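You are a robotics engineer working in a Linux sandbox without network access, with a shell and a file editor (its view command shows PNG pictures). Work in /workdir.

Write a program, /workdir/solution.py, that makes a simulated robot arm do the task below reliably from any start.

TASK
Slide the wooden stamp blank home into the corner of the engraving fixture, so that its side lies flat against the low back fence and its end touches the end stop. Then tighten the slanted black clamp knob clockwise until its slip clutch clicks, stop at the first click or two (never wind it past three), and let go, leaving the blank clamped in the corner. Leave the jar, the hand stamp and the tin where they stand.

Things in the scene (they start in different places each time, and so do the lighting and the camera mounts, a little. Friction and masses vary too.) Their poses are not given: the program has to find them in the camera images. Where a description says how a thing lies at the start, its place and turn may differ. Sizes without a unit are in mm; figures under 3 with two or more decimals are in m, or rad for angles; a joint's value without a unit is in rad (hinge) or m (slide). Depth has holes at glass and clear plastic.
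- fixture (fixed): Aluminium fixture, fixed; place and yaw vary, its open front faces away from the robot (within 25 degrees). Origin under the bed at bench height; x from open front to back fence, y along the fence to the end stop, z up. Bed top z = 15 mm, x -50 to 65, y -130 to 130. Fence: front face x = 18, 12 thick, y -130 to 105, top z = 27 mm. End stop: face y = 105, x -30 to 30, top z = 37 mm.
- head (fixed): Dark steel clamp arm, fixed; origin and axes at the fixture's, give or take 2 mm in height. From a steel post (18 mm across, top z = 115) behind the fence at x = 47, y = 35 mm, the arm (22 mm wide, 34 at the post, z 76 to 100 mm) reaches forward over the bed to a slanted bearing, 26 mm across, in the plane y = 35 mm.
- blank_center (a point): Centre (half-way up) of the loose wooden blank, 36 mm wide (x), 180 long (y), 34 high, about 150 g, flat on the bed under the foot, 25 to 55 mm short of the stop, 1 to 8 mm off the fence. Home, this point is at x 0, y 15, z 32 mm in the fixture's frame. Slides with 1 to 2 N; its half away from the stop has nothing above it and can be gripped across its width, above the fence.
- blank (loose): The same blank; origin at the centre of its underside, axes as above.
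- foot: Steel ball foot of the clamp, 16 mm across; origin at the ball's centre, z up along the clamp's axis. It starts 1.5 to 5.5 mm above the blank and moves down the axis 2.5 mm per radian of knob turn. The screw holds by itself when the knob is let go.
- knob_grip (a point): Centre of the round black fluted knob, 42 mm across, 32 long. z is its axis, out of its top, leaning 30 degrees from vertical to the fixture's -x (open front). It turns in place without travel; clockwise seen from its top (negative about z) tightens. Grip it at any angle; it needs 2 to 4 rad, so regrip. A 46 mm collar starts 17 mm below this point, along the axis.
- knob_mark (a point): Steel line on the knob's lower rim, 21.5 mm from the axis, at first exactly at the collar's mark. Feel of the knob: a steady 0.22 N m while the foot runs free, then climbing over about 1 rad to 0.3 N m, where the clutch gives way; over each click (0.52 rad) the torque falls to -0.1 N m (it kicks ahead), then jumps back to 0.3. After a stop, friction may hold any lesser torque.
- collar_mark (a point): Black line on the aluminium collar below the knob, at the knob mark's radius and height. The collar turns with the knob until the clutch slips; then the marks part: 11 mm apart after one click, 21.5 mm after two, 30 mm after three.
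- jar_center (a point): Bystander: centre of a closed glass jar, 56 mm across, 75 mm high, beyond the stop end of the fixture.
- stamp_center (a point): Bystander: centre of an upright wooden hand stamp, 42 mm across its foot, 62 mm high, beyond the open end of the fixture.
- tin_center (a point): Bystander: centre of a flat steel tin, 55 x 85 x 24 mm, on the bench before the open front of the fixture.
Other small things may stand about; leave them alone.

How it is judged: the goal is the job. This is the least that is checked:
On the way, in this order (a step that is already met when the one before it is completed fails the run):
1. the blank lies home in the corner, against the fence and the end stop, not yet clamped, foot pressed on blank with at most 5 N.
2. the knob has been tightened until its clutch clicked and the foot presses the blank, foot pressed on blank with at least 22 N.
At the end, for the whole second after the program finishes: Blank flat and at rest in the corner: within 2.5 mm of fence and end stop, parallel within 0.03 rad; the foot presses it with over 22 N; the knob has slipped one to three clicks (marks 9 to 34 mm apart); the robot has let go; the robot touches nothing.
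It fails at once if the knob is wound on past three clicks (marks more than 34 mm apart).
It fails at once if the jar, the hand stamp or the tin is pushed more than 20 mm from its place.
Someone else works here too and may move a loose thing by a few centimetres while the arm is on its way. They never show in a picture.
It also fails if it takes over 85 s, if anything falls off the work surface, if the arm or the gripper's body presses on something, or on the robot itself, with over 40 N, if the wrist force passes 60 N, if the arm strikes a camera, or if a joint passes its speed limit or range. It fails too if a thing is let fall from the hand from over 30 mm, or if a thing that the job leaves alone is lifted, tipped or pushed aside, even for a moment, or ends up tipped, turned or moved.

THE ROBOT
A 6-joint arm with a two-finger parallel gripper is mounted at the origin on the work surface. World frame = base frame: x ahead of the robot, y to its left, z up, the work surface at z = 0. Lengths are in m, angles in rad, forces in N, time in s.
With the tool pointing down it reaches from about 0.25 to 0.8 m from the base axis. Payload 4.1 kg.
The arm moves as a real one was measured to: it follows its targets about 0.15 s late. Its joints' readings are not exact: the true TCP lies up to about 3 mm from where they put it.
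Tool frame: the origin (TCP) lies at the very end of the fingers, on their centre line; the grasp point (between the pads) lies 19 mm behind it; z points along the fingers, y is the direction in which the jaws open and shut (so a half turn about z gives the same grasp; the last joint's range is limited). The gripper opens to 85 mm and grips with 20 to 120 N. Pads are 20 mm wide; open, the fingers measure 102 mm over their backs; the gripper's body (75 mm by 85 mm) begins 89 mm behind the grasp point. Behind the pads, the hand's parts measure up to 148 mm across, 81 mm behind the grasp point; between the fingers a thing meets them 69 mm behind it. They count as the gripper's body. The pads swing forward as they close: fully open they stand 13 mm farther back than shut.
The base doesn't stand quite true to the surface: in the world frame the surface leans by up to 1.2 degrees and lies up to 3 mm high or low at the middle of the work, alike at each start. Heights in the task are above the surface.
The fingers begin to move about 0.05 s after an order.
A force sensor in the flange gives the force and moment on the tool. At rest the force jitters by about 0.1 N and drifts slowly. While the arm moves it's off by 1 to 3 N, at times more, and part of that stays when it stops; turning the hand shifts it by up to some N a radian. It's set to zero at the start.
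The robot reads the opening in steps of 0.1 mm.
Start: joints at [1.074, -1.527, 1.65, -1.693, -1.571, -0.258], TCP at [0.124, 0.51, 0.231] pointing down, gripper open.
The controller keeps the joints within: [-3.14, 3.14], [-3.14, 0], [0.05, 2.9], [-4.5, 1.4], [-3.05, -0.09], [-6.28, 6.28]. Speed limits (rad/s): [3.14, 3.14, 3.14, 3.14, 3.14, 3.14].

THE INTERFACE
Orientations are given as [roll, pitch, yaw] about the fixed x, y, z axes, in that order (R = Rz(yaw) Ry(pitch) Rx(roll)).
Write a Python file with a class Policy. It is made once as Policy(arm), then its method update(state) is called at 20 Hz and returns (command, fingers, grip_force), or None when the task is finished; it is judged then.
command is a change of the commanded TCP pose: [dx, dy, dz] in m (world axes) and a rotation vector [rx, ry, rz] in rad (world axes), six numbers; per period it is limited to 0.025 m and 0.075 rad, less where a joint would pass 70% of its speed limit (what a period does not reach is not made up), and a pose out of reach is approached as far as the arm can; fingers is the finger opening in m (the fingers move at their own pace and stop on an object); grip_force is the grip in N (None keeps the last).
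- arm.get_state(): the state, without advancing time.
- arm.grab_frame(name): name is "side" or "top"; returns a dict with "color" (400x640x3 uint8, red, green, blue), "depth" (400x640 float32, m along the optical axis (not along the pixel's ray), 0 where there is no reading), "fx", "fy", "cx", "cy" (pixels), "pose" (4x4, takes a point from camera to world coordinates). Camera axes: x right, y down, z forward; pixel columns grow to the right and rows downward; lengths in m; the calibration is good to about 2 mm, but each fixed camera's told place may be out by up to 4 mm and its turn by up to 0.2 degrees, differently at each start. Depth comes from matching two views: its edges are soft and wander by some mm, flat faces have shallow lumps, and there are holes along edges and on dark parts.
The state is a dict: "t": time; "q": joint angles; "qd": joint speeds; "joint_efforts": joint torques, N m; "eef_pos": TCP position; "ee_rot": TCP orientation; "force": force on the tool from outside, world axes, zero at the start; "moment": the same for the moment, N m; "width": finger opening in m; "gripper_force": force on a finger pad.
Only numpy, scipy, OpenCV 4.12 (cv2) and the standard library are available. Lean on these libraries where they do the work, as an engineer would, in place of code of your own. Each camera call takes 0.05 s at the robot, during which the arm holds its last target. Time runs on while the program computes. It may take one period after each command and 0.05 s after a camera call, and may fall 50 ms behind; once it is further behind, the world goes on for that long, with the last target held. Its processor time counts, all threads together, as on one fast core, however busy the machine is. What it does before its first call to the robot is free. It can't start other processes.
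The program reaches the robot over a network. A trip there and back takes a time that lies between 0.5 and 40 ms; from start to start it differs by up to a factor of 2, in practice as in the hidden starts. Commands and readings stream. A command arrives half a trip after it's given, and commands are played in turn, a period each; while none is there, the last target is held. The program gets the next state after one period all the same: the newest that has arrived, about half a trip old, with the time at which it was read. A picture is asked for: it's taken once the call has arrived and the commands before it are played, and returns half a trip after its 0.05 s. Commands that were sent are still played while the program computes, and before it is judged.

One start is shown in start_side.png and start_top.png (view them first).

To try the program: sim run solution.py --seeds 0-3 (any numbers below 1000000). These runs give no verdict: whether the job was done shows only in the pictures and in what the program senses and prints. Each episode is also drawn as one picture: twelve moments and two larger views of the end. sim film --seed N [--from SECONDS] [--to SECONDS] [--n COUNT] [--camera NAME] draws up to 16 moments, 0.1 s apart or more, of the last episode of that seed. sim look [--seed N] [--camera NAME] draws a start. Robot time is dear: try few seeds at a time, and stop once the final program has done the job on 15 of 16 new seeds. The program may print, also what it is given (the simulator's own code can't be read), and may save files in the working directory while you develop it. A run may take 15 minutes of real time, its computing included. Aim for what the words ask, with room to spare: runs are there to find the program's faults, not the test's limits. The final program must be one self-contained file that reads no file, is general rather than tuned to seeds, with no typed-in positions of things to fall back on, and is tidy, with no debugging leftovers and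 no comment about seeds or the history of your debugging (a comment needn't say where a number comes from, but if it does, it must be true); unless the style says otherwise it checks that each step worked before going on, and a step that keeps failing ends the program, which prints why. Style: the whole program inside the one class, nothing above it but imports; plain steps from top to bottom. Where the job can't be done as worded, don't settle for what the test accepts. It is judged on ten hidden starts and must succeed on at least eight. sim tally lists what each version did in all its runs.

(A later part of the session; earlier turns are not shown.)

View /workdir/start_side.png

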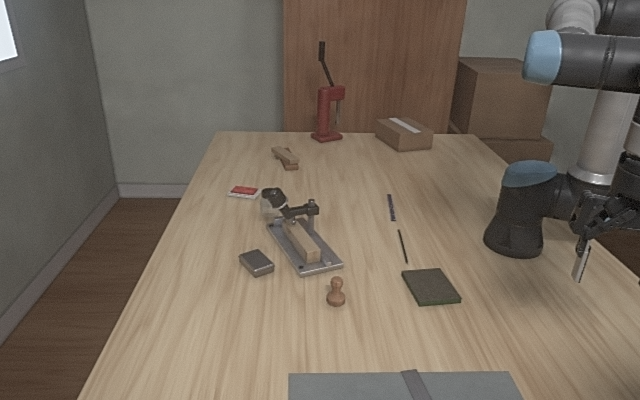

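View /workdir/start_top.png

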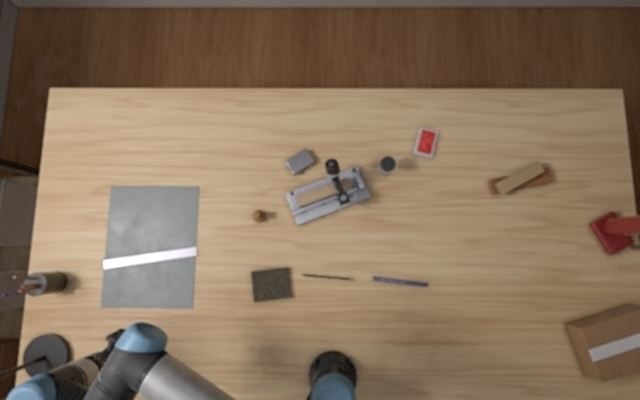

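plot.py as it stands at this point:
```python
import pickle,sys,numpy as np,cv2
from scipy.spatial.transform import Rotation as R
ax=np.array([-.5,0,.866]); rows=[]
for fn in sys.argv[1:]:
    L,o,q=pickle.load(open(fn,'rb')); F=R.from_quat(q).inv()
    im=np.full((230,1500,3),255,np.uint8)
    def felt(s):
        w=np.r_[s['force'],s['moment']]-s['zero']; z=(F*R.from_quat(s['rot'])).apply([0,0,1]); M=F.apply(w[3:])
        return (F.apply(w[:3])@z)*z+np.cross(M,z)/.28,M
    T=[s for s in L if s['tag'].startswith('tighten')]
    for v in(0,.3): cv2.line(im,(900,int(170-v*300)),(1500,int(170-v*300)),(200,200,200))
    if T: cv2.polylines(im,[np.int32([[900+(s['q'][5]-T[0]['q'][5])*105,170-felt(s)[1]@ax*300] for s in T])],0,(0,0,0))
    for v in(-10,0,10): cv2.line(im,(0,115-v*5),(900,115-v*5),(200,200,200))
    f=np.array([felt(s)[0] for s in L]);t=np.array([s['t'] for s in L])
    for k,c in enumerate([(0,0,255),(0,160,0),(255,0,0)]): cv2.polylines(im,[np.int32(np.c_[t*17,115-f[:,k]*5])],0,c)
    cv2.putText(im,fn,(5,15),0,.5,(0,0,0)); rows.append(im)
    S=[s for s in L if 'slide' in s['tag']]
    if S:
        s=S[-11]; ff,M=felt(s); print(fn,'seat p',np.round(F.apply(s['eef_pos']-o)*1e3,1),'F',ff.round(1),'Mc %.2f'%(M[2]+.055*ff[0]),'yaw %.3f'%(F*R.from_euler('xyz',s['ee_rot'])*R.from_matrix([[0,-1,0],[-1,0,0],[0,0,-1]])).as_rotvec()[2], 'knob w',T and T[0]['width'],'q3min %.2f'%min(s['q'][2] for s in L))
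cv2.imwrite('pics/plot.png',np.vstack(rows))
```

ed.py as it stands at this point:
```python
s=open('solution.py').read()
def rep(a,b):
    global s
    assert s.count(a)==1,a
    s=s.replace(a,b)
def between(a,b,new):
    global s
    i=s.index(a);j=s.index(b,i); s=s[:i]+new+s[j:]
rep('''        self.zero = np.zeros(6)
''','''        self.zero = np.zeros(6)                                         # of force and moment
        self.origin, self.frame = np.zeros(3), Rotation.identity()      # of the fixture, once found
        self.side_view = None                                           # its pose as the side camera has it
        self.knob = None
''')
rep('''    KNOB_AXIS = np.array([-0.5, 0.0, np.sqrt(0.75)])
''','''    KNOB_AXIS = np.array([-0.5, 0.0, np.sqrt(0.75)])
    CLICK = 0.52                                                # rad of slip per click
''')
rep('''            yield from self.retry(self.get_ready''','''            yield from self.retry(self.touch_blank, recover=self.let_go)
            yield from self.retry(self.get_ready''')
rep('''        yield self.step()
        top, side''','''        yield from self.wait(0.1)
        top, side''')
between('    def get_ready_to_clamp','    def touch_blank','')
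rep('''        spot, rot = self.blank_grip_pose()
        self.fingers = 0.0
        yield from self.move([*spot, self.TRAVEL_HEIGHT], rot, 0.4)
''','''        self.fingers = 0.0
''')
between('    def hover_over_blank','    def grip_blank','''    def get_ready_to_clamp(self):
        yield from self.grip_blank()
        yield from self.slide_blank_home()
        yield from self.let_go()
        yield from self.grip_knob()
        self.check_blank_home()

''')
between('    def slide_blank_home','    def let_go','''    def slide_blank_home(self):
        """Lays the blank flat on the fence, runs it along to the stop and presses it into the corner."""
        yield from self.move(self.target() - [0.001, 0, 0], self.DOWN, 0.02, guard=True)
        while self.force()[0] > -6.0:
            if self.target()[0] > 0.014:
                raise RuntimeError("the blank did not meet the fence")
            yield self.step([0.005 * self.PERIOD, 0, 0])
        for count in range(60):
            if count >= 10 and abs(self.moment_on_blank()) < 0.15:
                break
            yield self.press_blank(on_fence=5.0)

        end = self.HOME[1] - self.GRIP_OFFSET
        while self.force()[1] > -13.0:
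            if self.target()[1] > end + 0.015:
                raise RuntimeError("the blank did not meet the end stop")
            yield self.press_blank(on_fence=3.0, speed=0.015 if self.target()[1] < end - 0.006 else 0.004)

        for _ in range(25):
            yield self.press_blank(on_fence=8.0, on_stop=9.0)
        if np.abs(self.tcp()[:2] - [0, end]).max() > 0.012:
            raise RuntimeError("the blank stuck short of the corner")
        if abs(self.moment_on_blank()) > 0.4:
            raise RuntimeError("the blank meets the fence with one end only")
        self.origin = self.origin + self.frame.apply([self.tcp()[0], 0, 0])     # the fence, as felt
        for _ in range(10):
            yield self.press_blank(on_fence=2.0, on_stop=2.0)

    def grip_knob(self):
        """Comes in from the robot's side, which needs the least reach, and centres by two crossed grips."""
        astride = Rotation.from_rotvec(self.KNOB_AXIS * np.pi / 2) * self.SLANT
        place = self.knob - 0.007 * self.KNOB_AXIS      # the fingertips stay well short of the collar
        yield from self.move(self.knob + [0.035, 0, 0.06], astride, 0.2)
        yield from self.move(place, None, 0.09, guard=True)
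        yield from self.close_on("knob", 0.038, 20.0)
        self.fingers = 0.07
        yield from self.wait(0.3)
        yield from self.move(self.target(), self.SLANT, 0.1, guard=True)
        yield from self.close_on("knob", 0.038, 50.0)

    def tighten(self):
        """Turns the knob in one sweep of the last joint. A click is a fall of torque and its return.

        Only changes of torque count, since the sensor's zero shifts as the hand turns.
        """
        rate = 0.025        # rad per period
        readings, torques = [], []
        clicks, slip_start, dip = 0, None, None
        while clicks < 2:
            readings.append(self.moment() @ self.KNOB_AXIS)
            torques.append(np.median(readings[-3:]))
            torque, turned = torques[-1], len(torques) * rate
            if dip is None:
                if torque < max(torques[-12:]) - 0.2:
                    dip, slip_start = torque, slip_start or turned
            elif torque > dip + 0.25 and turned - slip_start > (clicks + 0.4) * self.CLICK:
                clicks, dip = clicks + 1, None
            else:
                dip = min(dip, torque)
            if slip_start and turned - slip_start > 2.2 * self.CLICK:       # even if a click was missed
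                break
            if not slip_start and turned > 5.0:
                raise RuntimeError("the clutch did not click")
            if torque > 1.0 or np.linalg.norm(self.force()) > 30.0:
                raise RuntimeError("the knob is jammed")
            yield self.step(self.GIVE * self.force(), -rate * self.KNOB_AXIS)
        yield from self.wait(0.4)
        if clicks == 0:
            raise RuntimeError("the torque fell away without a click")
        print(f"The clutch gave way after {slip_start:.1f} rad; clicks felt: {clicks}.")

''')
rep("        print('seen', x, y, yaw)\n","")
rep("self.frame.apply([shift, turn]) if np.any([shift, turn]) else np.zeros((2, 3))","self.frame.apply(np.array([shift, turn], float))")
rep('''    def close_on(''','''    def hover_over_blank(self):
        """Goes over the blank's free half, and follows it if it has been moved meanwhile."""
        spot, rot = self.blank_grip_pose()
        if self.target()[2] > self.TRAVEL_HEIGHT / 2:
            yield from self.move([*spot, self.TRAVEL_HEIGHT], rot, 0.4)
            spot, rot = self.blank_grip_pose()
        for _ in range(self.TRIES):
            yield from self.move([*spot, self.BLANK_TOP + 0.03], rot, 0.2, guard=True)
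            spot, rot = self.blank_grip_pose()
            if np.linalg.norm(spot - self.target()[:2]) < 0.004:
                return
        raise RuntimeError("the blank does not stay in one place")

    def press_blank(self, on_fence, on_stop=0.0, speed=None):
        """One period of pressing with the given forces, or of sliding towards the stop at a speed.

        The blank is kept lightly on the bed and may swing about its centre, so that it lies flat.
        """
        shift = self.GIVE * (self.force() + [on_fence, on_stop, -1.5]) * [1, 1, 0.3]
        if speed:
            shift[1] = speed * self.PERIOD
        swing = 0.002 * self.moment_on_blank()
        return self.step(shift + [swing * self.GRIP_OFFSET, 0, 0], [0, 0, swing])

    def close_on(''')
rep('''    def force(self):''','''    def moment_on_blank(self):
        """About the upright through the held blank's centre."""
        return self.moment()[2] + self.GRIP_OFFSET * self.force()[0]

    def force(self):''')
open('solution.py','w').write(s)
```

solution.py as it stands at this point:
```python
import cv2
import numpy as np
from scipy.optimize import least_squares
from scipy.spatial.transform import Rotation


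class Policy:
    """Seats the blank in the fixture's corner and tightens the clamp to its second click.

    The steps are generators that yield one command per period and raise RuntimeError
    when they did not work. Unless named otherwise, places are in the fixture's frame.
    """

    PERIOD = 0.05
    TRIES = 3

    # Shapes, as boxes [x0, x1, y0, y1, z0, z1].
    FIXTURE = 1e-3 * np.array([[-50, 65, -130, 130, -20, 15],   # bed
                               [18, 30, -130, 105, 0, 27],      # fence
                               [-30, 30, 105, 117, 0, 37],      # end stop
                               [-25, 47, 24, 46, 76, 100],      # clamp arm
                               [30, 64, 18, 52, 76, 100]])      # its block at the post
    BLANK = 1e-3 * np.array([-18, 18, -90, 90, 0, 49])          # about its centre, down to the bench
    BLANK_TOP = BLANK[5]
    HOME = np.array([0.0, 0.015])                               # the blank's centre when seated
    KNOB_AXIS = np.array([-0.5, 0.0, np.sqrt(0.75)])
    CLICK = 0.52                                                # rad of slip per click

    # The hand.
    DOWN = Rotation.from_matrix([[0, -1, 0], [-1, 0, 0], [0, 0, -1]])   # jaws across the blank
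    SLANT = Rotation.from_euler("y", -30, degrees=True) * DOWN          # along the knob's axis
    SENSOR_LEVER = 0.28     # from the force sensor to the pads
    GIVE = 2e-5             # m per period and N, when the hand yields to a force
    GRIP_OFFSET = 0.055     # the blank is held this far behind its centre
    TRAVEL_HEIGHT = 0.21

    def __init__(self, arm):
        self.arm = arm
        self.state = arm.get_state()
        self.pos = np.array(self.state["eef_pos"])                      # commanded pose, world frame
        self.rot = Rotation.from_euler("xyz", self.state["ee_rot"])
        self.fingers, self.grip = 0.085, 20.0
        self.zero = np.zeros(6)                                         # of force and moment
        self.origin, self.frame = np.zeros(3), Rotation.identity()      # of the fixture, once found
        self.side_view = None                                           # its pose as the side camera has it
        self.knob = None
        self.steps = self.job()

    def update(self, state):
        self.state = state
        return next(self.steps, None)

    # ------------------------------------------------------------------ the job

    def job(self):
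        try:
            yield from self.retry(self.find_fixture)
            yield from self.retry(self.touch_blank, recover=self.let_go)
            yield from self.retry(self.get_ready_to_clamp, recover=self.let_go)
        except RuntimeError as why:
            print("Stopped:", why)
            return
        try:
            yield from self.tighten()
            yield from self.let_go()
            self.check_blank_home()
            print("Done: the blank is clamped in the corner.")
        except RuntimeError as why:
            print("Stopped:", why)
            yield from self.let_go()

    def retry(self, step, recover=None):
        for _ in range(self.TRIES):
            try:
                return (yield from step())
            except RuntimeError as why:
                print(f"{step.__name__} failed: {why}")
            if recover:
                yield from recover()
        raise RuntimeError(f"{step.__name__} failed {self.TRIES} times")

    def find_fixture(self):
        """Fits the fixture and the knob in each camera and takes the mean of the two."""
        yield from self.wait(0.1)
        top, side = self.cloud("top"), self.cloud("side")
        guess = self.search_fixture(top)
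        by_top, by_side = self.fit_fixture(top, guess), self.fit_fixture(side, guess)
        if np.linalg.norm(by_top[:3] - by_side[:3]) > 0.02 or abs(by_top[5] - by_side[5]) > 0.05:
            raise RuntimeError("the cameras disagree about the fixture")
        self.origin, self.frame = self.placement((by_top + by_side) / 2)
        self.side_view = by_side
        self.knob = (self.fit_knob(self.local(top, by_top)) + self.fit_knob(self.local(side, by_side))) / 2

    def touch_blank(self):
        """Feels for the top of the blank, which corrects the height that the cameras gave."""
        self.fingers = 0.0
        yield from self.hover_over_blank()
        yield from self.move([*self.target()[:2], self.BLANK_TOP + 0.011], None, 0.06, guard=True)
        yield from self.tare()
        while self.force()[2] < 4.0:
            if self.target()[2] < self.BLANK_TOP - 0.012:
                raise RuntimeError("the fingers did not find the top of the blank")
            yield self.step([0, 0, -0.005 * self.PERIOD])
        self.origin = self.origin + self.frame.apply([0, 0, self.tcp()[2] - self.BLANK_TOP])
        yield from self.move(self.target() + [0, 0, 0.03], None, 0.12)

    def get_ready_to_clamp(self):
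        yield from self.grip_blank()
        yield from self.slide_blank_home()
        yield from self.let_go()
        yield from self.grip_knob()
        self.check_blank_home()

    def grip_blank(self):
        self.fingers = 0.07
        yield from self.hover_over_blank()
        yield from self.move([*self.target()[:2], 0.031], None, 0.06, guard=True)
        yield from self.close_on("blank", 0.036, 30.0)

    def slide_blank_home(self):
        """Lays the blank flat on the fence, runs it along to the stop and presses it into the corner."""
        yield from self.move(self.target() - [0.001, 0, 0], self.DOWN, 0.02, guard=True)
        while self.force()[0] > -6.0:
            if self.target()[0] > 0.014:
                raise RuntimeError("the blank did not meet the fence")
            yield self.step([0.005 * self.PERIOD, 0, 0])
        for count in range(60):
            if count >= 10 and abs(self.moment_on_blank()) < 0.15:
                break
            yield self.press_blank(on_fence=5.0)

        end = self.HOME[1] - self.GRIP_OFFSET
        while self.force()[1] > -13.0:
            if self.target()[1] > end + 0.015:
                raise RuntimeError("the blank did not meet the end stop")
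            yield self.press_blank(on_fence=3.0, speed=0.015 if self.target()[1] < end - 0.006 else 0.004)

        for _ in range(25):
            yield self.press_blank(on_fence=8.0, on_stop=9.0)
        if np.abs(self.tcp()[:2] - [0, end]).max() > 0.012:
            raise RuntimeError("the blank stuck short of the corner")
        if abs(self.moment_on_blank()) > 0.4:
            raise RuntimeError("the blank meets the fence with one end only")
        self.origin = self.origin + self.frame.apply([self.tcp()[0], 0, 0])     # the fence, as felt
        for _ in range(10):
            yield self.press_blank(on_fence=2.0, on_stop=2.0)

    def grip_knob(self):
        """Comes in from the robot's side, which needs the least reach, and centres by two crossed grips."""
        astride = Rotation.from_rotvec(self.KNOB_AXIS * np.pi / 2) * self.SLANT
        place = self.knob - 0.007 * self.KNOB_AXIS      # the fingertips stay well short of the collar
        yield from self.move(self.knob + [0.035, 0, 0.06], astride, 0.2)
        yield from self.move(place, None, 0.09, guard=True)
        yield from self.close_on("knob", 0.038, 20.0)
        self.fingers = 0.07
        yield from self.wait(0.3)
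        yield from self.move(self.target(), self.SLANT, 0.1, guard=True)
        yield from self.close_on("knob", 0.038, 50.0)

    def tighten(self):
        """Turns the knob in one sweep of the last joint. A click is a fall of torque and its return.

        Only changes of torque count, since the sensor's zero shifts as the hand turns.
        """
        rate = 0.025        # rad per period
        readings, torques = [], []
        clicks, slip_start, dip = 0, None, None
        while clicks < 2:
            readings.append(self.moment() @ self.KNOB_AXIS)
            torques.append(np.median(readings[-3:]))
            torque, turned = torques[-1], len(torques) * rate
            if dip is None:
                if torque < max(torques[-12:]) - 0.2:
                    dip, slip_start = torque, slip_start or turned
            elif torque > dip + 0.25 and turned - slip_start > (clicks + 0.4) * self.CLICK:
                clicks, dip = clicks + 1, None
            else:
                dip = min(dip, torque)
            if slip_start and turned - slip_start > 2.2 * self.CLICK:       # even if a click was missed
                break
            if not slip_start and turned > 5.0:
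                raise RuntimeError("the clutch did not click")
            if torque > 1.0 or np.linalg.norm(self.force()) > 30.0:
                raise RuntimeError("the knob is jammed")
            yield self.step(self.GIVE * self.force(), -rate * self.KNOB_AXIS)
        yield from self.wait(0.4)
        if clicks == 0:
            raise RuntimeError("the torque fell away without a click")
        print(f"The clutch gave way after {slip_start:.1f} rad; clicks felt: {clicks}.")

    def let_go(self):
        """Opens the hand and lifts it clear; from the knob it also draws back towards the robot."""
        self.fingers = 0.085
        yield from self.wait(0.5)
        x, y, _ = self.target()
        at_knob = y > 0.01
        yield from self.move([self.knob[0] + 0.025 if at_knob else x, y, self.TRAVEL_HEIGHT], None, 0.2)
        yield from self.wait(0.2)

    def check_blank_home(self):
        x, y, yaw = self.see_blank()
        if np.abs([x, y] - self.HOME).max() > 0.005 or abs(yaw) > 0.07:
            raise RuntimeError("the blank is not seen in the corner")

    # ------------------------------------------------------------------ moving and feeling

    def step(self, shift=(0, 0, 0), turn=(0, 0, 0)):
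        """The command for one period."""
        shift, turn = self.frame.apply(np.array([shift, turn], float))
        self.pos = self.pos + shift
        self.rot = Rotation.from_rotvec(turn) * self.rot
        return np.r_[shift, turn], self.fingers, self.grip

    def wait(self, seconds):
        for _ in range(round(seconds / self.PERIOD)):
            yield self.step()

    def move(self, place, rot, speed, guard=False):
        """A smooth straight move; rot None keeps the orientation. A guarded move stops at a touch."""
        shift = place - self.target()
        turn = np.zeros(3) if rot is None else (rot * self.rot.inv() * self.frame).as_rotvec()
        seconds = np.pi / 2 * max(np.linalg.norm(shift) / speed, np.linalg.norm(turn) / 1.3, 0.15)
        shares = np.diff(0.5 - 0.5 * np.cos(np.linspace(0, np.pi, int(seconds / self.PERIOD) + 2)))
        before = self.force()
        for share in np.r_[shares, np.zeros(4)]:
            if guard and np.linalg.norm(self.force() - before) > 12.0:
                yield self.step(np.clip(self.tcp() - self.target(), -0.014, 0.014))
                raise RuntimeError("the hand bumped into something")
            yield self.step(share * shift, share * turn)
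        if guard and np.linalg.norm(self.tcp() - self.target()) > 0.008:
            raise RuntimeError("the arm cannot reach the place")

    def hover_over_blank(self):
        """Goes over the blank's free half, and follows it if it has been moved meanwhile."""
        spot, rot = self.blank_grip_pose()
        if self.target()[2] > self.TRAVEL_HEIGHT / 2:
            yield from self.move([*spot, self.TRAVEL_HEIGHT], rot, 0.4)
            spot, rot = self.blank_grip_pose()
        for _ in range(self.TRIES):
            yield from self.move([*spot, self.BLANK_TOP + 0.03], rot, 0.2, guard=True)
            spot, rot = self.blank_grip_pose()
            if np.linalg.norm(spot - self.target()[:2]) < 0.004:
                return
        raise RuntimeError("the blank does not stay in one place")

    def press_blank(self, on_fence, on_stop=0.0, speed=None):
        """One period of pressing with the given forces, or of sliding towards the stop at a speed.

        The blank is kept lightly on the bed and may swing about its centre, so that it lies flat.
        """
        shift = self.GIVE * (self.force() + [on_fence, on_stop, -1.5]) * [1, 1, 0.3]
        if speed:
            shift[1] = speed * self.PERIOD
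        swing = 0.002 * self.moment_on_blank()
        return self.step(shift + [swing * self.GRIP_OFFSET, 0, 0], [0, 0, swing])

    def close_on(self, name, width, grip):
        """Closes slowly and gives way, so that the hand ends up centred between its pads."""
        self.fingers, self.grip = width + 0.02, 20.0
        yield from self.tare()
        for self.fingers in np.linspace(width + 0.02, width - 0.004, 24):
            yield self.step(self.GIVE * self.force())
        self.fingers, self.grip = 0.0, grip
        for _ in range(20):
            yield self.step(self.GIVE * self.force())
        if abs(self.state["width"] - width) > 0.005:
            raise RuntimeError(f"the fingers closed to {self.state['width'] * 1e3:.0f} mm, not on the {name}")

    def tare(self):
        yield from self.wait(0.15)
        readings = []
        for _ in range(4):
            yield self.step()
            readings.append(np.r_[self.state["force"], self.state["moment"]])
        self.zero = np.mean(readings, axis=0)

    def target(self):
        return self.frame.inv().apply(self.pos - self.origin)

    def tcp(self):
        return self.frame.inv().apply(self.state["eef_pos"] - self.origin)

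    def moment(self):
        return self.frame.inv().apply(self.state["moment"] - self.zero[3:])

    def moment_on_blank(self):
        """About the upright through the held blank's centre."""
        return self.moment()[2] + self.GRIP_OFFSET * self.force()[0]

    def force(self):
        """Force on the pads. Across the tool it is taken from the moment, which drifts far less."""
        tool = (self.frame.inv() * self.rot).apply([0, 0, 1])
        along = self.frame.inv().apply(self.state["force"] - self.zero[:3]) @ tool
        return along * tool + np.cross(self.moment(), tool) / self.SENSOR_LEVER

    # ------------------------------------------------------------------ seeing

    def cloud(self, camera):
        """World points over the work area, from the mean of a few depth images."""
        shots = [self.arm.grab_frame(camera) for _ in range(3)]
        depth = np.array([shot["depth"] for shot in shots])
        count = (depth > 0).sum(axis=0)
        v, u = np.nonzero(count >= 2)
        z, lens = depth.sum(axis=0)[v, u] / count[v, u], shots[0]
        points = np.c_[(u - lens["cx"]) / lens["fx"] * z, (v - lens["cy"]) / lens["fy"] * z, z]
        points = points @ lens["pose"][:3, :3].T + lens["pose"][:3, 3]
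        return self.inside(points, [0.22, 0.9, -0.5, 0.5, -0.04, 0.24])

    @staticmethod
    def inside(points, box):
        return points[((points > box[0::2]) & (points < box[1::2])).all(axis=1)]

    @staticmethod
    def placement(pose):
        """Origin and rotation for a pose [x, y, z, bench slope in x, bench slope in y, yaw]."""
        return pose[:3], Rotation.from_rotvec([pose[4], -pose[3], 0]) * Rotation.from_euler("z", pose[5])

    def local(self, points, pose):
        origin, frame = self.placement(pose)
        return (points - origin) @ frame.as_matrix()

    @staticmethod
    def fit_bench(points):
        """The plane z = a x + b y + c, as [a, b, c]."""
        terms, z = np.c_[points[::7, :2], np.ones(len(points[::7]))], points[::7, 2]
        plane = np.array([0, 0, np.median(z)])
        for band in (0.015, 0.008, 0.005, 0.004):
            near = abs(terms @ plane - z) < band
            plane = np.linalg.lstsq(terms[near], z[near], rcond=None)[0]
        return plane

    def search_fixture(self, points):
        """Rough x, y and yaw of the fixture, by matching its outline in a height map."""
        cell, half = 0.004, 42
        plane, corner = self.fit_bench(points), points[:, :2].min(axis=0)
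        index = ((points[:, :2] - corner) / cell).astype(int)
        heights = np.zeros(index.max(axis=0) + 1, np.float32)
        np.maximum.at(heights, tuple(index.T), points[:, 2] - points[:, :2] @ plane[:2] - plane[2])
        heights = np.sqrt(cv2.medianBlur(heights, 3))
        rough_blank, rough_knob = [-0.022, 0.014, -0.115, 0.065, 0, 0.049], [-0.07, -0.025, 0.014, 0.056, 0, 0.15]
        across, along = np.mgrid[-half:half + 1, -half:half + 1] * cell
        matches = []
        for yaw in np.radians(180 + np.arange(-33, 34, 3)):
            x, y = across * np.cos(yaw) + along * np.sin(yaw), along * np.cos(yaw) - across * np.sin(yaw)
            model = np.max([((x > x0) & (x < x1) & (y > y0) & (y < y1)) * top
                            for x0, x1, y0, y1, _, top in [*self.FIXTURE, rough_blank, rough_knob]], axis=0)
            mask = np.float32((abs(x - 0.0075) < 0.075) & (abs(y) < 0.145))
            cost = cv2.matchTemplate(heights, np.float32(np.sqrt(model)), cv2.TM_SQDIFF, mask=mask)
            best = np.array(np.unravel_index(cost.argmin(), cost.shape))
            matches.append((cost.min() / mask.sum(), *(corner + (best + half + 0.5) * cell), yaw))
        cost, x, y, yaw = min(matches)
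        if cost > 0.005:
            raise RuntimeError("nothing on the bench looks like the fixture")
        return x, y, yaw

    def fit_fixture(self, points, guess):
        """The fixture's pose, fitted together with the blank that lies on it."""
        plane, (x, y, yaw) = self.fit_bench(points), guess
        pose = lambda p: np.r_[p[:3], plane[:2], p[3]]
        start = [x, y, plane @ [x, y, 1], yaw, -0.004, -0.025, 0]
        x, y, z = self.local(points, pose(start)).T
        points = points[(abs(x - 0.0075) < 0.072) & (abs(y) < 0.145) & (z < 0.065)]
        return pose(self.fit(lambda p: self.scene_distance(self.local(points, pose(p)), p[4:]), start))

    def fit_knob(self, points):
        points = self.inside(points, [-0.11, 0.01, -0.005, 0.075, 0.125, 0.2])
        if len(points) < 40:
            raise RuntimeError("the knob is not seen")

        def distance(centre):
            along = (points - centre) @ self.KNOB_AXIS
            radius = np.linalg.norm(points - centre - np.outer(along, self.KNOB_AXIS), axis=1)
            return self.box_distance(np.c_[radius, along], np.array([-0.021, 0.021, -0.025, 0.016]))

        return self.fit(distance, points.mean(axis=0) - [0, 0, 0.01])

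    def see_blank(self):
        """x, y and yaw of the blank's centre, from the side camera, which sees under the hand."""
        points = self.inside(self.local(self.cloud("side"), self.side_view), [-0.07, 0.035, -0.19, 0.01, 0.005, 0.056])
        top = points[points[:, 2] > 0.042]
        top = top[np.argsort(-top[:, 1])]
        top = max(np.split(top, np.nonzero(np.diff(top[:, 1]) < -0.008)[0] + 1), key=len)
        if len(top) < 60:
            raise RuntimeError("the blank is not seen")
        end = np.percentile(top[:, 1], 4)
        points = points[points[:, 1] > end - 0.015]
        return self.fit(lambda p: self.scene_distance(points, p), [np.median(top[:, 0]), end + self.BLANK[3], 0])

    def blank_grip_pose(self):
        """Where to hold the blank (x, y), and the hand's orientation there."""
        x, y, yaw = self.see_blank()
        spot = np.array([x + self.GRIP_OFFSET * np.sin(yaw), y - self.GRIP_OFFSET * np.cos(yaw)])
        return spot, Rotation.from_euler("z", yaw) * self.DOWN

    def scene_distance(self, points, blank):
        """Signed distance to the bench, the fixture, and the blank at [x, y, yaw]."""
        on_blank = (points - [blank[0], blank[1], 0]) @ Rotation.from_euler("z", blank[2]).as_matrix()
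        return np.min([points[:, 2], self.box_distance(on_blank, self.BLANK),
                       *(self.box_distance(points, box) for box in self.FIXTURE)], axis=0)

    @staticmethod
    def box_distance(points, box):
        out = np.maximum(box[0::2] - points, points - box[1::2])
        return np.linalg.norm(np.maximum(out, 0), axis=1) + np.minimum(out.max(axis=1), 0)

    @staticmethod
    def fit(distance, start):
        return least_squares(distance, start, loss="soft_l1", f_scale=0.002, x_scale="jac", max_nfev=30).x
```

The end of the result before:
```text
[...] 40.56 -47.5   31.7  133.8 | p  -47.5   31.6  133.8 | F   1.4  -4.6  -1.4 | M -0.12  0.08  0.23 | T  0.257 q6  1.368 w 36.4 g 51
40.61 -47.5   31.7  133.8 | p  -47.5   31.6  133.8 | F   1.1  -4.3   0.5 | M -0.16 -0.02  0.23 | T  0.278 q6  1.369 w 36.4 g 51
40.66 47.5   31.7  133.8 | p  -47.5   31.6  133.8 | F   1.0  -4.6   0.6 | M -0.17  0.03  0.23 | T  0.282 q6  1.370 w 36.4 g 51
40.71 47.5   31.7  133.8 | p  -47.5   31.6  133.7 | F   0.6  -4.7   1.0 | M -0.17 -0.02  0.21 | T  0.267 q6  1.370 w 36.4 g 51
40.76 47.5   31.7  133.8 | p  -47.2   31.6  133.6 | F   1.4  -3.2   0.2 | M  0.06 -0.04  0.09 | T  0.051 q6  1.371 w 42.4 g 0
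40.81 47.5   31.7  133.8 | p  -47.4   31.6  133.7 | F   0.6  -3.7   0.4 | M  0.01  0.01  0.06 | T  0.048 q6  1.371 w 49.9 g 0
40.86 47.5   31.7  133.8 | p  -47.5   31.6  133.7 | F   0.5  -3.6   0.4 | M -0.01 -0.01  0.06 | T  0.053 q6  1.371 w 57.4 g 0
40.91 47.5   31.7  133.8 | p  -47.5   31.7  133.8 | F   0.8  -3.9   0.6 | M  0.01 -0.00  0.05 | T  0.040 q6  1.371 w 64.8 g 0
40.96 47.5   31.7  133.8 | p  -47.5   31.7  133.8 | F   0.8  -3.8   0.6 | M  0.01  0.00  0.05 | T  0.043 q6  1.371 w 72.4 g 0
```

```bash
cd /workdir; cat > ed2.py <<'E'
exec(open('ed.py').read().split("rep('''        self.zero")[0])
between('    def tighten','    def let_go','''    def tighten(self):
        """Turns the knob in one sweep of the last joint. A click is a fall of torque and its return.

        Only changes of torque count, since the sensor's zero shifts as the hand turns. Every click
        counts towards the limit, but one that comes before the foot can be down does not end the turn.
        """
        rate, change = 0.025, 0.16      # rad per period, N m
        readings, recent = [], []
        clicks, fell_at, clicked_at, dip = 0, None, -np.inf, None
        while True:
            readings.append(self.moment() @ self.KNOB_AXIS)
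            torque, turned = np.median(readings[-3:]), len(readings) * rate
            screwed = turned - clicks * self.CLICK
            if fell_at is None:
                recent = recent[-20:] + [torque]
                if torque < max(recent) - change:
                    fell_at, dip = turned, torque
            else:
                dip = min(dip, torque)
                if torque > dip + change and turned > max(fell_at + 0.15, clicked_at + 0.35):
                    clicks, fell_at, clicked_at, recent = clicks + 1, None, turned, []
                    print(f"Click {clicks} after {turned:.2f} rad.")
                    if clicks >= 2 and screwed > 2.0:
                        break
                    if clicks == 3:
                        raise RuntimeError("the clutch slips before the foot is down")
                elif turned > fell_at + 1.3 * self.CLICK:
                    raise RuntimeError("the torque fell and did not return")
            if screwed > 5.0:
                raise RuntimeError("the clutch did not click")
            if torque > 1.0 or np.linalg.norm(self.force()) > 30.0:
                raise RuntimeError("the knob is jammed")
            yield self.step(self.give(), -rate * self.KNOB_AXIS)
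        yield from self.wait(0.4)

''')
s=s.replace("self.step(self.GIVE * self.force())","self.step(self.give())")
rep("shift = self.GIVE * (self.force() + [on_fence, on_stop, -1.5]) * [1, 1, 0.3]","shift = self.give(pressing=[on_fence, on_stop, -1.5])")
rep("    GIVE = 2e-5             # m per period and N, when the hand yields to a force\n","")
rep('''    def press_blank(''','''    def give(self, pressing=(0, 0, 0)):
        """The shift that yields to all force but the wanted one; less along the tool, where the arm is stiff."""
        excess, tool = self.force() + pressing, self.tool_axis()
        return 2e-5 * (excess - 0.75 * (excess @ tool) * tool)

    def press_blank(''')
rep('''        tool = (self.frame.inv() * self.rot).apply([0, 0, 1])
''','''        tool = self.tool_axis()
''')
rep('''    def moment(self):''','''    def tool_axis(self):
        return (self.frame.inv() * self.rot).apply([0, 0, 1])

    def moment(self):''')
open('solution.py','w').write(s)
E
python3 ed2.py; cat solution.py logtail.txt | sed 's/^Policy.see_blank.*//' > exp.py; sim run exp.py --seeds 0 | tee out.txt; cp $(grep -o 'data/log.*pkl' out.txt) data/a.pkl;  sed -i 's/0.038, 50.0/0.038, 30.0/' exp.py;  sim run exp.py --seeds 0 | tee out.txt; python3 plot.py data/a.pkl $(grep -o 'data/log.*pkl' out.txt)
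```

View /workdir/pics/plot.png

```text
seed 0: ran (46.5 s, 0.35 s of it while the program computed)
  peaks (forces smoothed over 0.04 s; joint_speed as a share of its limit): {'wrist_N': 17.25, 'joint_speed': 0.44}
  printed:
    Click 1 after 3.12 rad.
    Click 2 after 3.65 rad.
    Done: the blank is clamped in the corner.
    data/log65639.pkl
seed 0 drawn, picture: /workdir/pics/film_30_0.png
1 run
seed 0: ran (46.76 s, 0.31 s of it while the program computed)
  peaks (forces smoothed over 0.04 s; joint_speed as a share of its limit): {'wrist_N': 17.26, 'joint_speed': 0.44}
  printed:
    Click 1 after 1.18 rad.
    Click 2 after 3.73 rad.
    Done: the blank is clamped in the corner.
    data/log65641.pkl
seed 0 drawn, picture: /workdir/pics/film_31_0.png
1 run
data/a.pkl seat p [ -0.  -40.1  31.3] F [-7.5 -9.   0.1] Mc -0.03 yaw 0.013 knob w 0.036680000000000004 q3min 0.47
data/log65641.pkl seat p [ -0.  -39.6  31.3] F [-7.5 -9.1  0.1] Mc -0.02 yaw 0.013 knob w 0.037728000000000005 q3min 0.47
```

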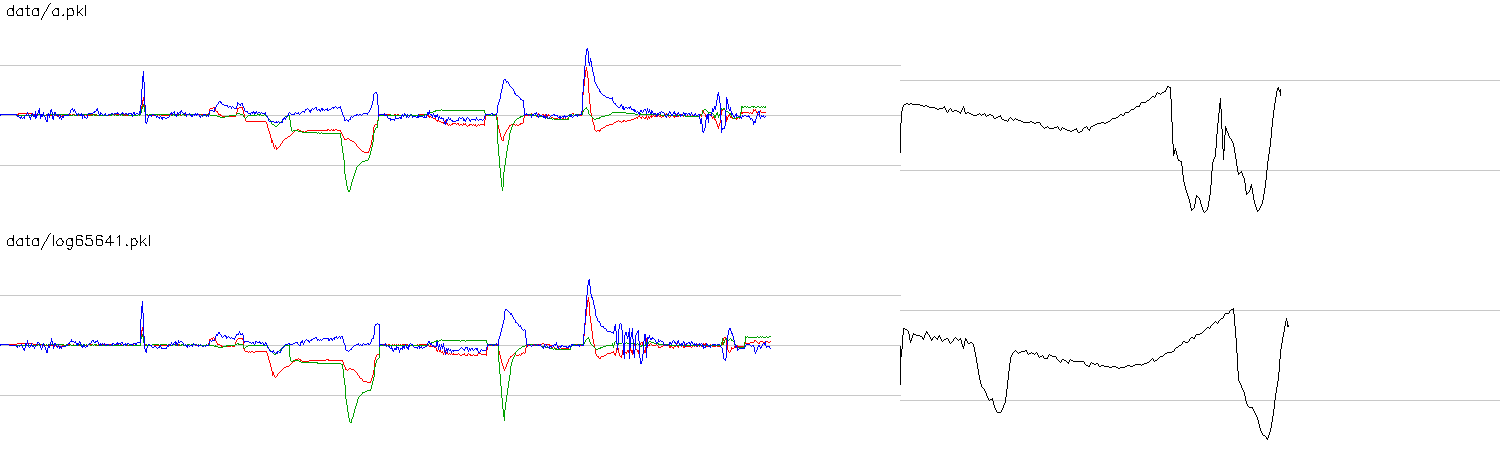

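```bash
cd /workdir; cat > ed3.py <<'E'
exec(open('ed.py').read().split("rep('''        self.zero")[0])
between('    def tighten','    def let_go','''    def tighten(self):
        """Turns the knob in one sweep of the last joint. A click is a fall of torque and its return.

        Only changes of torque count, since the sensor's zero shifts as the hand turns. Vibration can
        trip the clutch while the foot still runs free; such a click is shallow and comes alone.
        It counts towards the limit, but does not show that the clamp is tight.
        """
        rate, change, full_fall = 0.025, 0.16, 0.32     # rad per period, N m, N m
        readings, recent = [], []
        clicks, tight = 0, False
        fell_at, clicked_at, dip = None, -np.inf, None
        while not (tight and clicks >= 2):
            yield self.step(self.give(), -rate * self.KNOB_AXIS)
            readings.append(self.moment() @ self.KNOB_AXIS)
            torque, turned = np.median(readings[-3:]), len(readings) * rate
            if fell_at is None:
                recent = recent[-20:] + [torque]
                if torque < max(recent) - change:
                    fell_at, dip = turned, torque
            else:
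                dip = min(dip, torque)
                if torque > dip + change and turned > max(fell_at + 0.15, clicked_at + 0.35):
                    clicks, fall = clicks + 1, max(recent) - dip
                    print(f"Click {clicks} after {turned:.2f} rad, a fall of {fall:.2f} N m.")
                    tight = tight or fall > full_fall or turned - clicked_at < 1.25 * self.CLICK
                    fell_at, clicked_at, recent = None, turned, []
                elif turned > fell_at + 1.3 * self.CLICK:
                    raise RuntimeError("the torque fell and did not return")
            if clicks == 3 and not tight:
                raise RuntimeError("the clutch slips before the foot is down")
            if turned - clicks * self.CLICK > 5.0:
                raise RuntimeError("the clutch did not click")
            if torque > 1.0 or np.linalg.norm(self.force()) > 30.0:
                raise RuntimeError("the knob is jammed")
        yield from self.wait(0.4)

''')
rep('''        x, y, yaw = self.see_blank()
        if np.abs([x, y] - self.HOME).max() > 0.005 or abs(yaw) > 0.07:''','''        if np.abs(self.see_blank()[:2] - self.HOME).max() > 0.005:''')
rep('''        spot = np.array([x + self''','''        if abs(yaw) < 0.07:     # within the camera's error of parallel to the fence
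            yaw = 0.0
        spot = np.array([x + self''')
open('solution.py','w').write(s)
E
python3 ed3.py; cat solution.py logtail.txt > exp.py; sim run exp.py --seeds 100-105 | tee out.txt | grep -v drawn; python3 plot.py $(grep -o 'data/log.*pkl' out.txt)
```

View /workdir/pics/plot.png

```text
seed 100: ran (48.15 s, 0.37 s of it while the program computed)
  peaks (forces smoothed over 0.04 s; joint_speed as a share of its limit): {'wrist_N': 26.83, 'joint_speed': 0.43}
  printed:
    t 0.1 seen [ -3.4 -34.1  -1.2]
    t 3.8 seen [ -4.  -33.7  -1.5]
    t 5.2 seen [ -3.4 -33.3   4.5]
    t 9.0 seen [ -3.2 -33.5  -4.4]
    t 9.6 seen [ -3.3 -33.3 -11.5]
    t 36.6 seen [  1.1  15.  -31.2]
    Click 1 after 3.30 rad, a fall of 0.45 N m.
    Click 2 after 4.00 rad, a fall of 0.42 N m.
    t 46.7 seen [  0.8  15.5 -22.4]
    Done: the blank is clamped in the corner.
    data/log59385.pkl
seed 101: ran (47.58 s, 0.41 s of it while the program computed)
  peaks (forces smoothed over 0.04 s; joint_speed as a share of its limit): {'wrist_N': 23.7, 'joint_speed': 0.41}
  printed:
    t 0.1 seen [ -3.  -33.1  16.4]
    t 3.8 seen [ -2.7 -32.7  12.5]
    t 5.2 seen [ -2.5 -32.2   4.8]
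    t 9.2 seen [ -1.9 -32.3  11.2]
    t 9.8 seen [ -3.7 -32.5  31.1]
    t 36.2 seen [-3.5 14.8 43.8]
    Click 1 after 3.40 rad, a fall of 0.35 N m.
    Click 2 after 3.93 rad, a fall of 0.27 N m.
    t 46.1 seen [-1.8 14.9 24.1]
    Done: the blank is clamped in the corner.
    data/log59689.pkl
seed 102: ran (48.36 s, 0.38 s of it while the program computed)
  peaks (forces smoothed over 0.04 s; joint_speed as a share of its limit): {'wrist_N': 22.18, 'joint_speed': 0.41}
  printed:
    t 0.1 seen [ -2.2 -33.6  -3.4]
    t 3.5 seen [ -2.3 -33.7  -1. ]
    t 4.9 seen [ -2.4 -33.7  -1.3]
    t 9.8 seen [ -2.1 -33.1  -9.1]
    t 10.4 seen [ -2.1 -34.    3.9]
    t 36.9 seen [ 0.1 14.8  2.4]
    Click 1 after 3.40 rad, a fall of 0.37 N m.
    Click 2 after 3.93 rad, a fall of 0.34 N m.
    t 46.9 seen [  0.9  14.8 -11.8]
    Done: the blank is clamped in the corner.
    data/log41955.pkl
seed 103: ran (45.48 s, 0.28 s of it while the program computed)
  peaks (forces smoothed over 0.04 s; joint_speed as a share of its limit): {'wrist_N': 18.09, 'joint_speed': 0.48}
  printed:
    t 0.1 seen [ -5.  -27.8  21.9]
    t 3.6 seen [ -5.1 -28.   23.1]
    t 5.0 seen [ -5.1 -28.3  16.8]
    t 8.9 seen [ -5.3 -28.1  18.6]
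    t 9.5 seen [ -5.  -27.8  22.1]
    t 35.5 seen [-0.7 13.9 -7.1]
    Click 1 after 2.55 rad, a fall of 0.38 N m.
    Click 2 after 3.23 rad, a fall of 0.41 N m.
    t 44.0 seen [-2.  13.2 -1.4]
    Done: the blank is clamped in the corner.
    data/log43672.pkl
seed 104: ran (45.56 s, 0.38 s of it while the program computed)
  peaks (forces smoothed over 0.04 s; joint_speed as a share of its limit): {'wrist_N': 21.0, 'joint_speed': 0.43}
  printed:
    t 0.1 seen [ -4.5 -16.1  -7.3]
    t 3.4 seen [ -4.2 -16.3 -21.8]
    t 4.8 seen [ -5.1 -15.1   2.3]
    t 8.6 seen [ -5.  -16.   -8.6]
    t 9.2 seen [ -3.5 -15.8 -26.4]
    t 34.1 seen [  0.1  14.6 -15.4]
    Click 1 after 3.10 rad, a fall of 0.34 N m.
    Click 2 after 3.93 rad, a fall of 0.39 N m.
    t 44.1 seen [ -0.5  14.5 -16.2]
    Done: the blank is clamped in the corner.
    data/log47537.pkl
seed 105: ran (48.33 s, 0.34 s of it while the program computed)
  peaks (forces smoothed over 0.04 s; joint_speed as a share of its limit): {'wrist_N': 15.54, 'joint_speed': 0.41}
  printed:
    t 0.1 seen [ -3.9 -30.3   2. ]
    t 3.5 seen [ -4.5 -30.2   5.4]
    t 4.9 seen [ -5.3 -30.2  23.9]
    t 8.8 seen [ -4.4 -30.1   6.9]
    t 9.4 seen [ -3.8 -30.4  -4.9]
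    t 36.8 seen [-0.5 15.9  1.9]
    Click 1 after 3.20 rad, a fall of 0.30 N m.
    Click 2 after 3.98 rad, a fall of 0.44 N m.
    t 46.9 seen [ 0.  15.6 -0.3]
    Done: the blank is clamped in the corner.
    data/log59165.pkl
6 run
data/log59385.pkl seat p [ -0.  -39.2  31.1] F [-7.5 -9.   0.2] Mc -0.00 yaw 0.017 knob w 0.036680000000000004 q3min 0.83
data/log59689.pkl seat p [  0.  -38.8  31.2] F [-7.8 -9.1  0.1] Mc 0.00 yaw 0.001 knob w 0.036549000000000005 q3min 0.70
data/log41955.pkl seat p [ -0.  -40.5  31.3] F [-7.6 -8.9 -0.1] Mc -0.01 yaw 0.013 knob w 0.036680000000000004 q3min 1.43
data/log43672.pkl seat p [  0.  -41.1  31.5] F [-7.9 -8.8  0.2] Mc -0.03 yaw 0.010 knob w 0.036680000000000004 q3min 1.38
data/log47537.pkl seat p [ -0.  -40.7  31.4] F [-7.5 -8.9 -0. ] Mc -0.01 yaw -0.005 knob w 0.036811 q3min 1.32
data/log59165.pkl seat p [ -0.  -38.7  31.3] F [-7.7 -9.1 -0. ] Mc -0.00 yaw 0.011 knob w 0.036680000000000004 q3min 0.76
```

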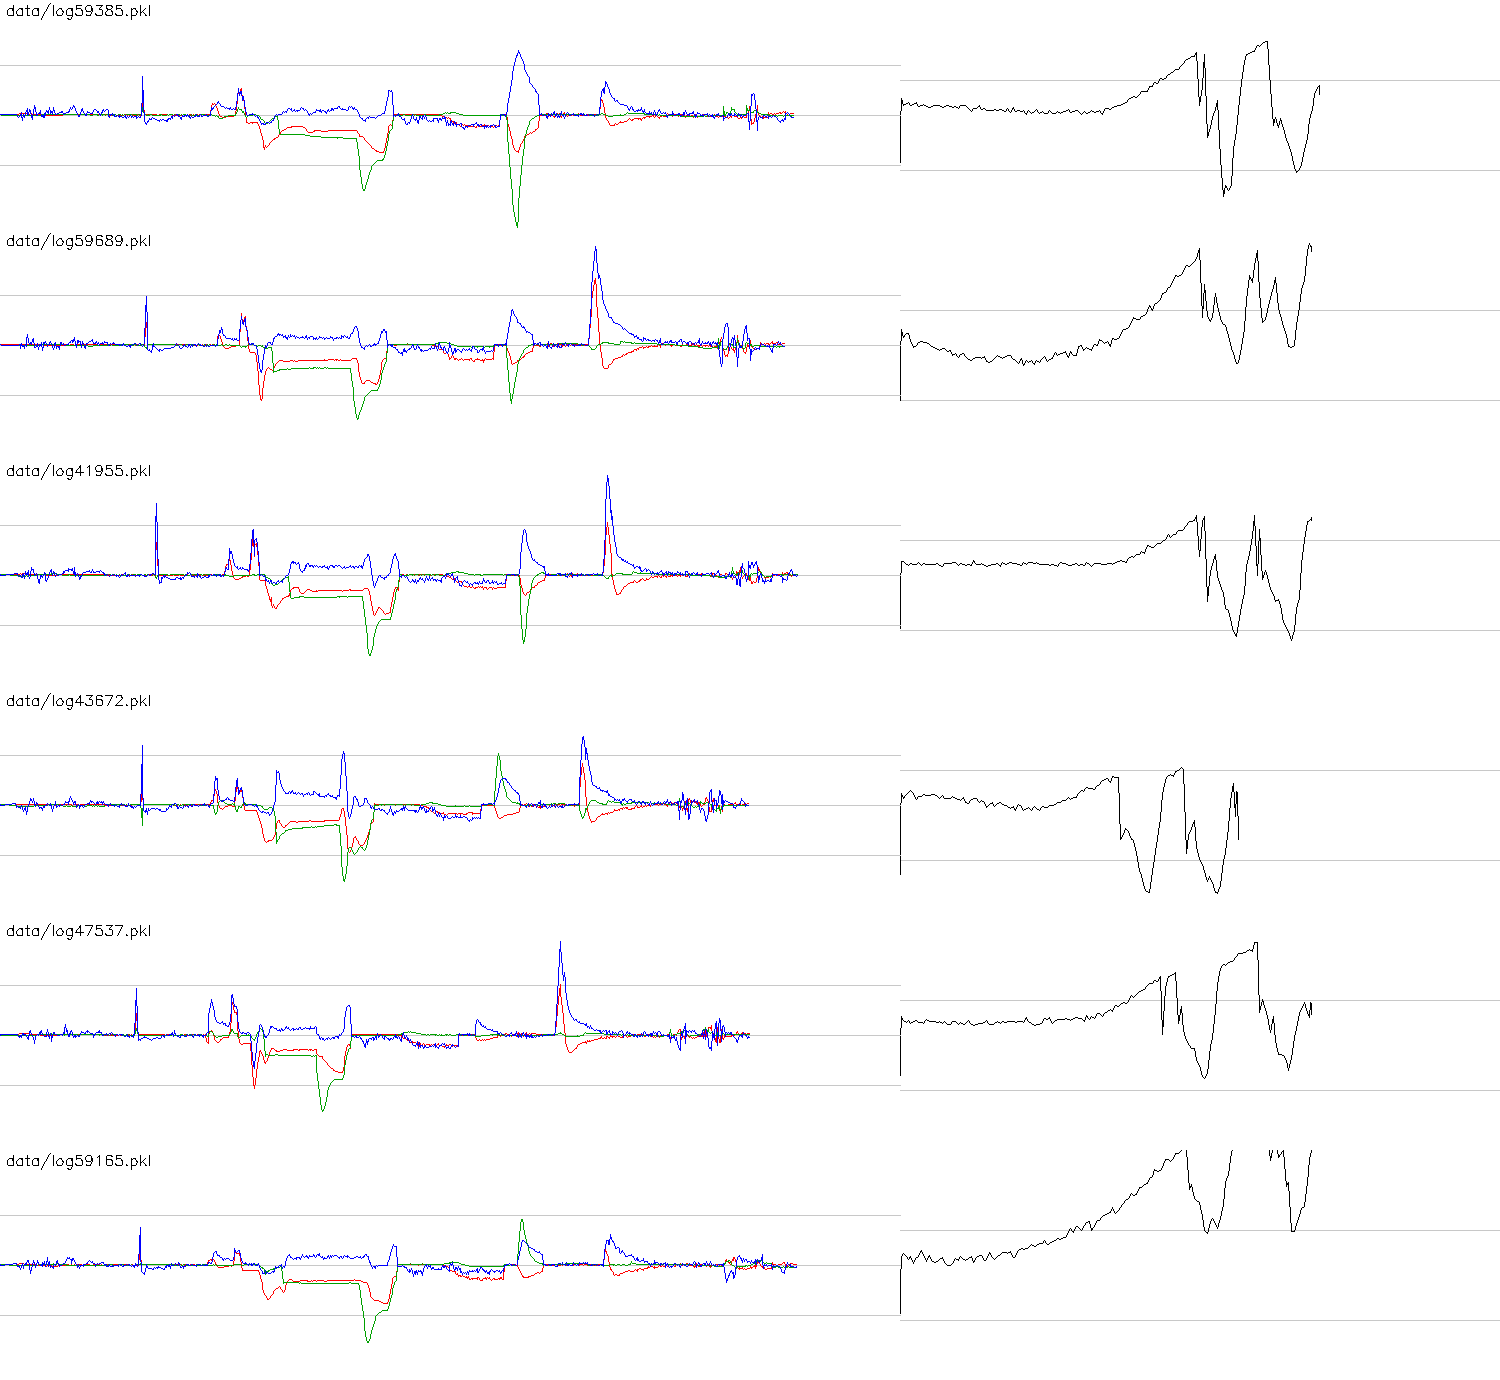

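```bash
cd /workdir; cat > ed4.py <<'E'
exec(open('ed.py').read().split("rep('''        self.zero")[0])
rep("turned - clicked_at < 1.25 * self.CLICK","turned - clicked_at < 1.8 * self.CLICK")
rep("self.move(self.target() - [0.001, 0, 0], self.DOWN, 0.02, guard=True)","self.move(self.target(), self.DOWN, 0.02, guard=True)")
rep("width - 0.004, 24)","width - 0.004, 30)")
rep('''    HOME = np.array([0.0, 0.015])                               # the blank's centre when seated
''','''    GRIP_OFFSET = 0.055                                         # the blank is held this far behind its centre
    HOME = np.array([0.0, 0.015 - GRIP_OFFSET])                 # where that spot is when the blank is seated
''')
rep("    GRIP_OFFSET = 0.055     # the blank is held this far behind its centre\n","")
rep("        end = self.HOME[1] - self.GRIP_OFFSET\n","        end = self.HOME[1]\n")
rep("self.tcp()[:2] - [0, end]","self.tcp()[:2] - self.HOME")
rep('''        if np.abs(self.see_blank()[:2] - self.HOME).max() > 0.005:''','''        spot, yaw = self.see_blank()
        if np.abs(spot - self.HOME).max() > 0.005 or abs(yaw) > 0.1:''')
rep('''"""x, y and yaw of the blank's centre, from the side camera, which sees under the hand."""''','''"""The spot to hold the blank by (x, y) and its yaw, from the side camera, which sees under the hand."""''')
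between("        return self.fit(lambda p: self.scene_distance(points, p), [np.median","    def scene_distance",'''        start = [np.median(top[:, 0]), end + self.BLANK[3], 0]
        x, y, yaw = self.fit(lambda p: self.scene_distance(points, p), start)
        return np.array([x + self.GRIP_OFFSET * np.sin(yaw), y - self.GRIP_OFFSET * np.cos(yaw)]), yaw

''')
between("        spot, rot = self.blank_grip_pose()\n        if self.target","        raise RuntimeError(\"the blank does not stay",'''        spot, yaw = self.see_blank()
        if self.target()[2] > self.TRAVEL_HEIGHT / 2:
            yield from self.move([*spot, self.TRAVEL_HEIGHT], self.DOWN, 0.4)
            spot, yaw = self.see_blank()
        for _ in range(self.TRIES):
            skew = yaw if abs(yaw) > 0.07 else 0.0      # a small yaw is mostly the camera's error
            rot = Rotation.from_euler("z", skew) * self.DOWN
            yield from self.move([*spot, self.BLANK_TOP + 0.03], rot, 0.2, guard=True)
            spot, yaw = self.see_blank()
            if np.linalg.norm(spot - self.target()[:2]) < 0.004:
                return
''')
rep('''        yield from self.grip_knob()
''','''        yield from self.reach_knob()
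        self.check_blank_home()
        yield from self.grip_knob()
''')
rep('''    def grip_knob(self):
        """Comes in from the robot's side, which needs the least reach, and centres by two crossed grips."""''','''    def reach_knob(self):
        """Comes in astride the knob from the robot's side, which needs the least reach."""''')
rep('''        yield from self.close_on("knob", 0.038, 20.0)''','''
    def grip_knob(self):
        """Two crossed grips bring the hand onto the knob's axis, so that turning puts no side load on it."""
        yield from self.close_on("knob", 0.038, 20.0)''')
open('solution.py','w').write(s)
E
python3 ed4.py; sed -i 's/np.round(r \* 1e3, 1)/np.round(np.r_[r[0], r[1]] * 1e3, 1)/' logtail.txt
cat solution.py logtail.txt > exp.py; cat >> exp.py <<'E'
_sl = Policy.slide_blank_home
def slide_bad(self):
    if hasattr(self, 'once'):
        yield from _sl(self); return
    self.once = 1
    yield from self.move(self.target() + [0, 0, .0005], None, .02)
    yield from self.move([-0.022, -0.085, self.target()[2]], Rotation.from_euler('z', -0.11) * self.DOWN, 0.008)
    yield from self.move(self.target() - [0, 0, .0005], None, .02)
Policy.slide_blank_home = slide_bad
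E
sim run exp.py --seeds 106 | tee out.txt;  python3 plot.py $(grep -o 'data/log.*pkl' out.txt); cp $(grep -o '/workdir/pics/film.*png' out.txt) pics/last.png
```

View /workdir/pics/last.png

```text
seed 106: ran (72.53 s, 0.28 s of it while the program computed)
  peaks (forces smoothed over 0.04 s; joint_speed as a share of its limit): {'wrist_N': 21.48, 'joint_speed': 0.41}
  printed:
    t 0.1 seen [ -7.6 -92.6 -16.6]
    t 3.9 seen [ -7.4 -92.7 -13.6]
    t 5.3 seen [ -7.9 -92.4   3.5]
    t 9.2 seen [ -7.8 -92.3 -12.2]
    t 9.8 seen [ -7.7 -92.1 -18.5]
    t 24.8 seen [ -24.1  -84.6 -123.9]
    get_ready_to_clamp failed: the blank is not seen in the corner
    t 26.5 seen [ -25.   -85.2 -133.4]
    t 28.8 seen [ -24.7  -84.5 -142.7]
    t 30.2 seen [ -24.7  -84.1 -144.5]
    t 54.2 seen [ -0.9 -39.1  24.1]
    t 62.5 seen [ -0.7 -39.5  43.2]
    Click 1 after 2.73 rad, a fall of 0.40 N m.
    Click 2 after 3.25 rad, a fall of 0.32 N m.
    t 71.1 seen [ -0.7 -39.5  11.3]
    Done: the blank is clamped in the corner.
    data/log60619.pkl
seed 106 drawn, picture: /workdir/pics/film_38_106.png
1 run
data/log60619.pkl seat p [  0.  -39.1  31.2] F [-7.8 -9.1  0.1] Mc -0.00 yaw 0.011 knob w 0.036680000000000004 q3min 0.59
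```

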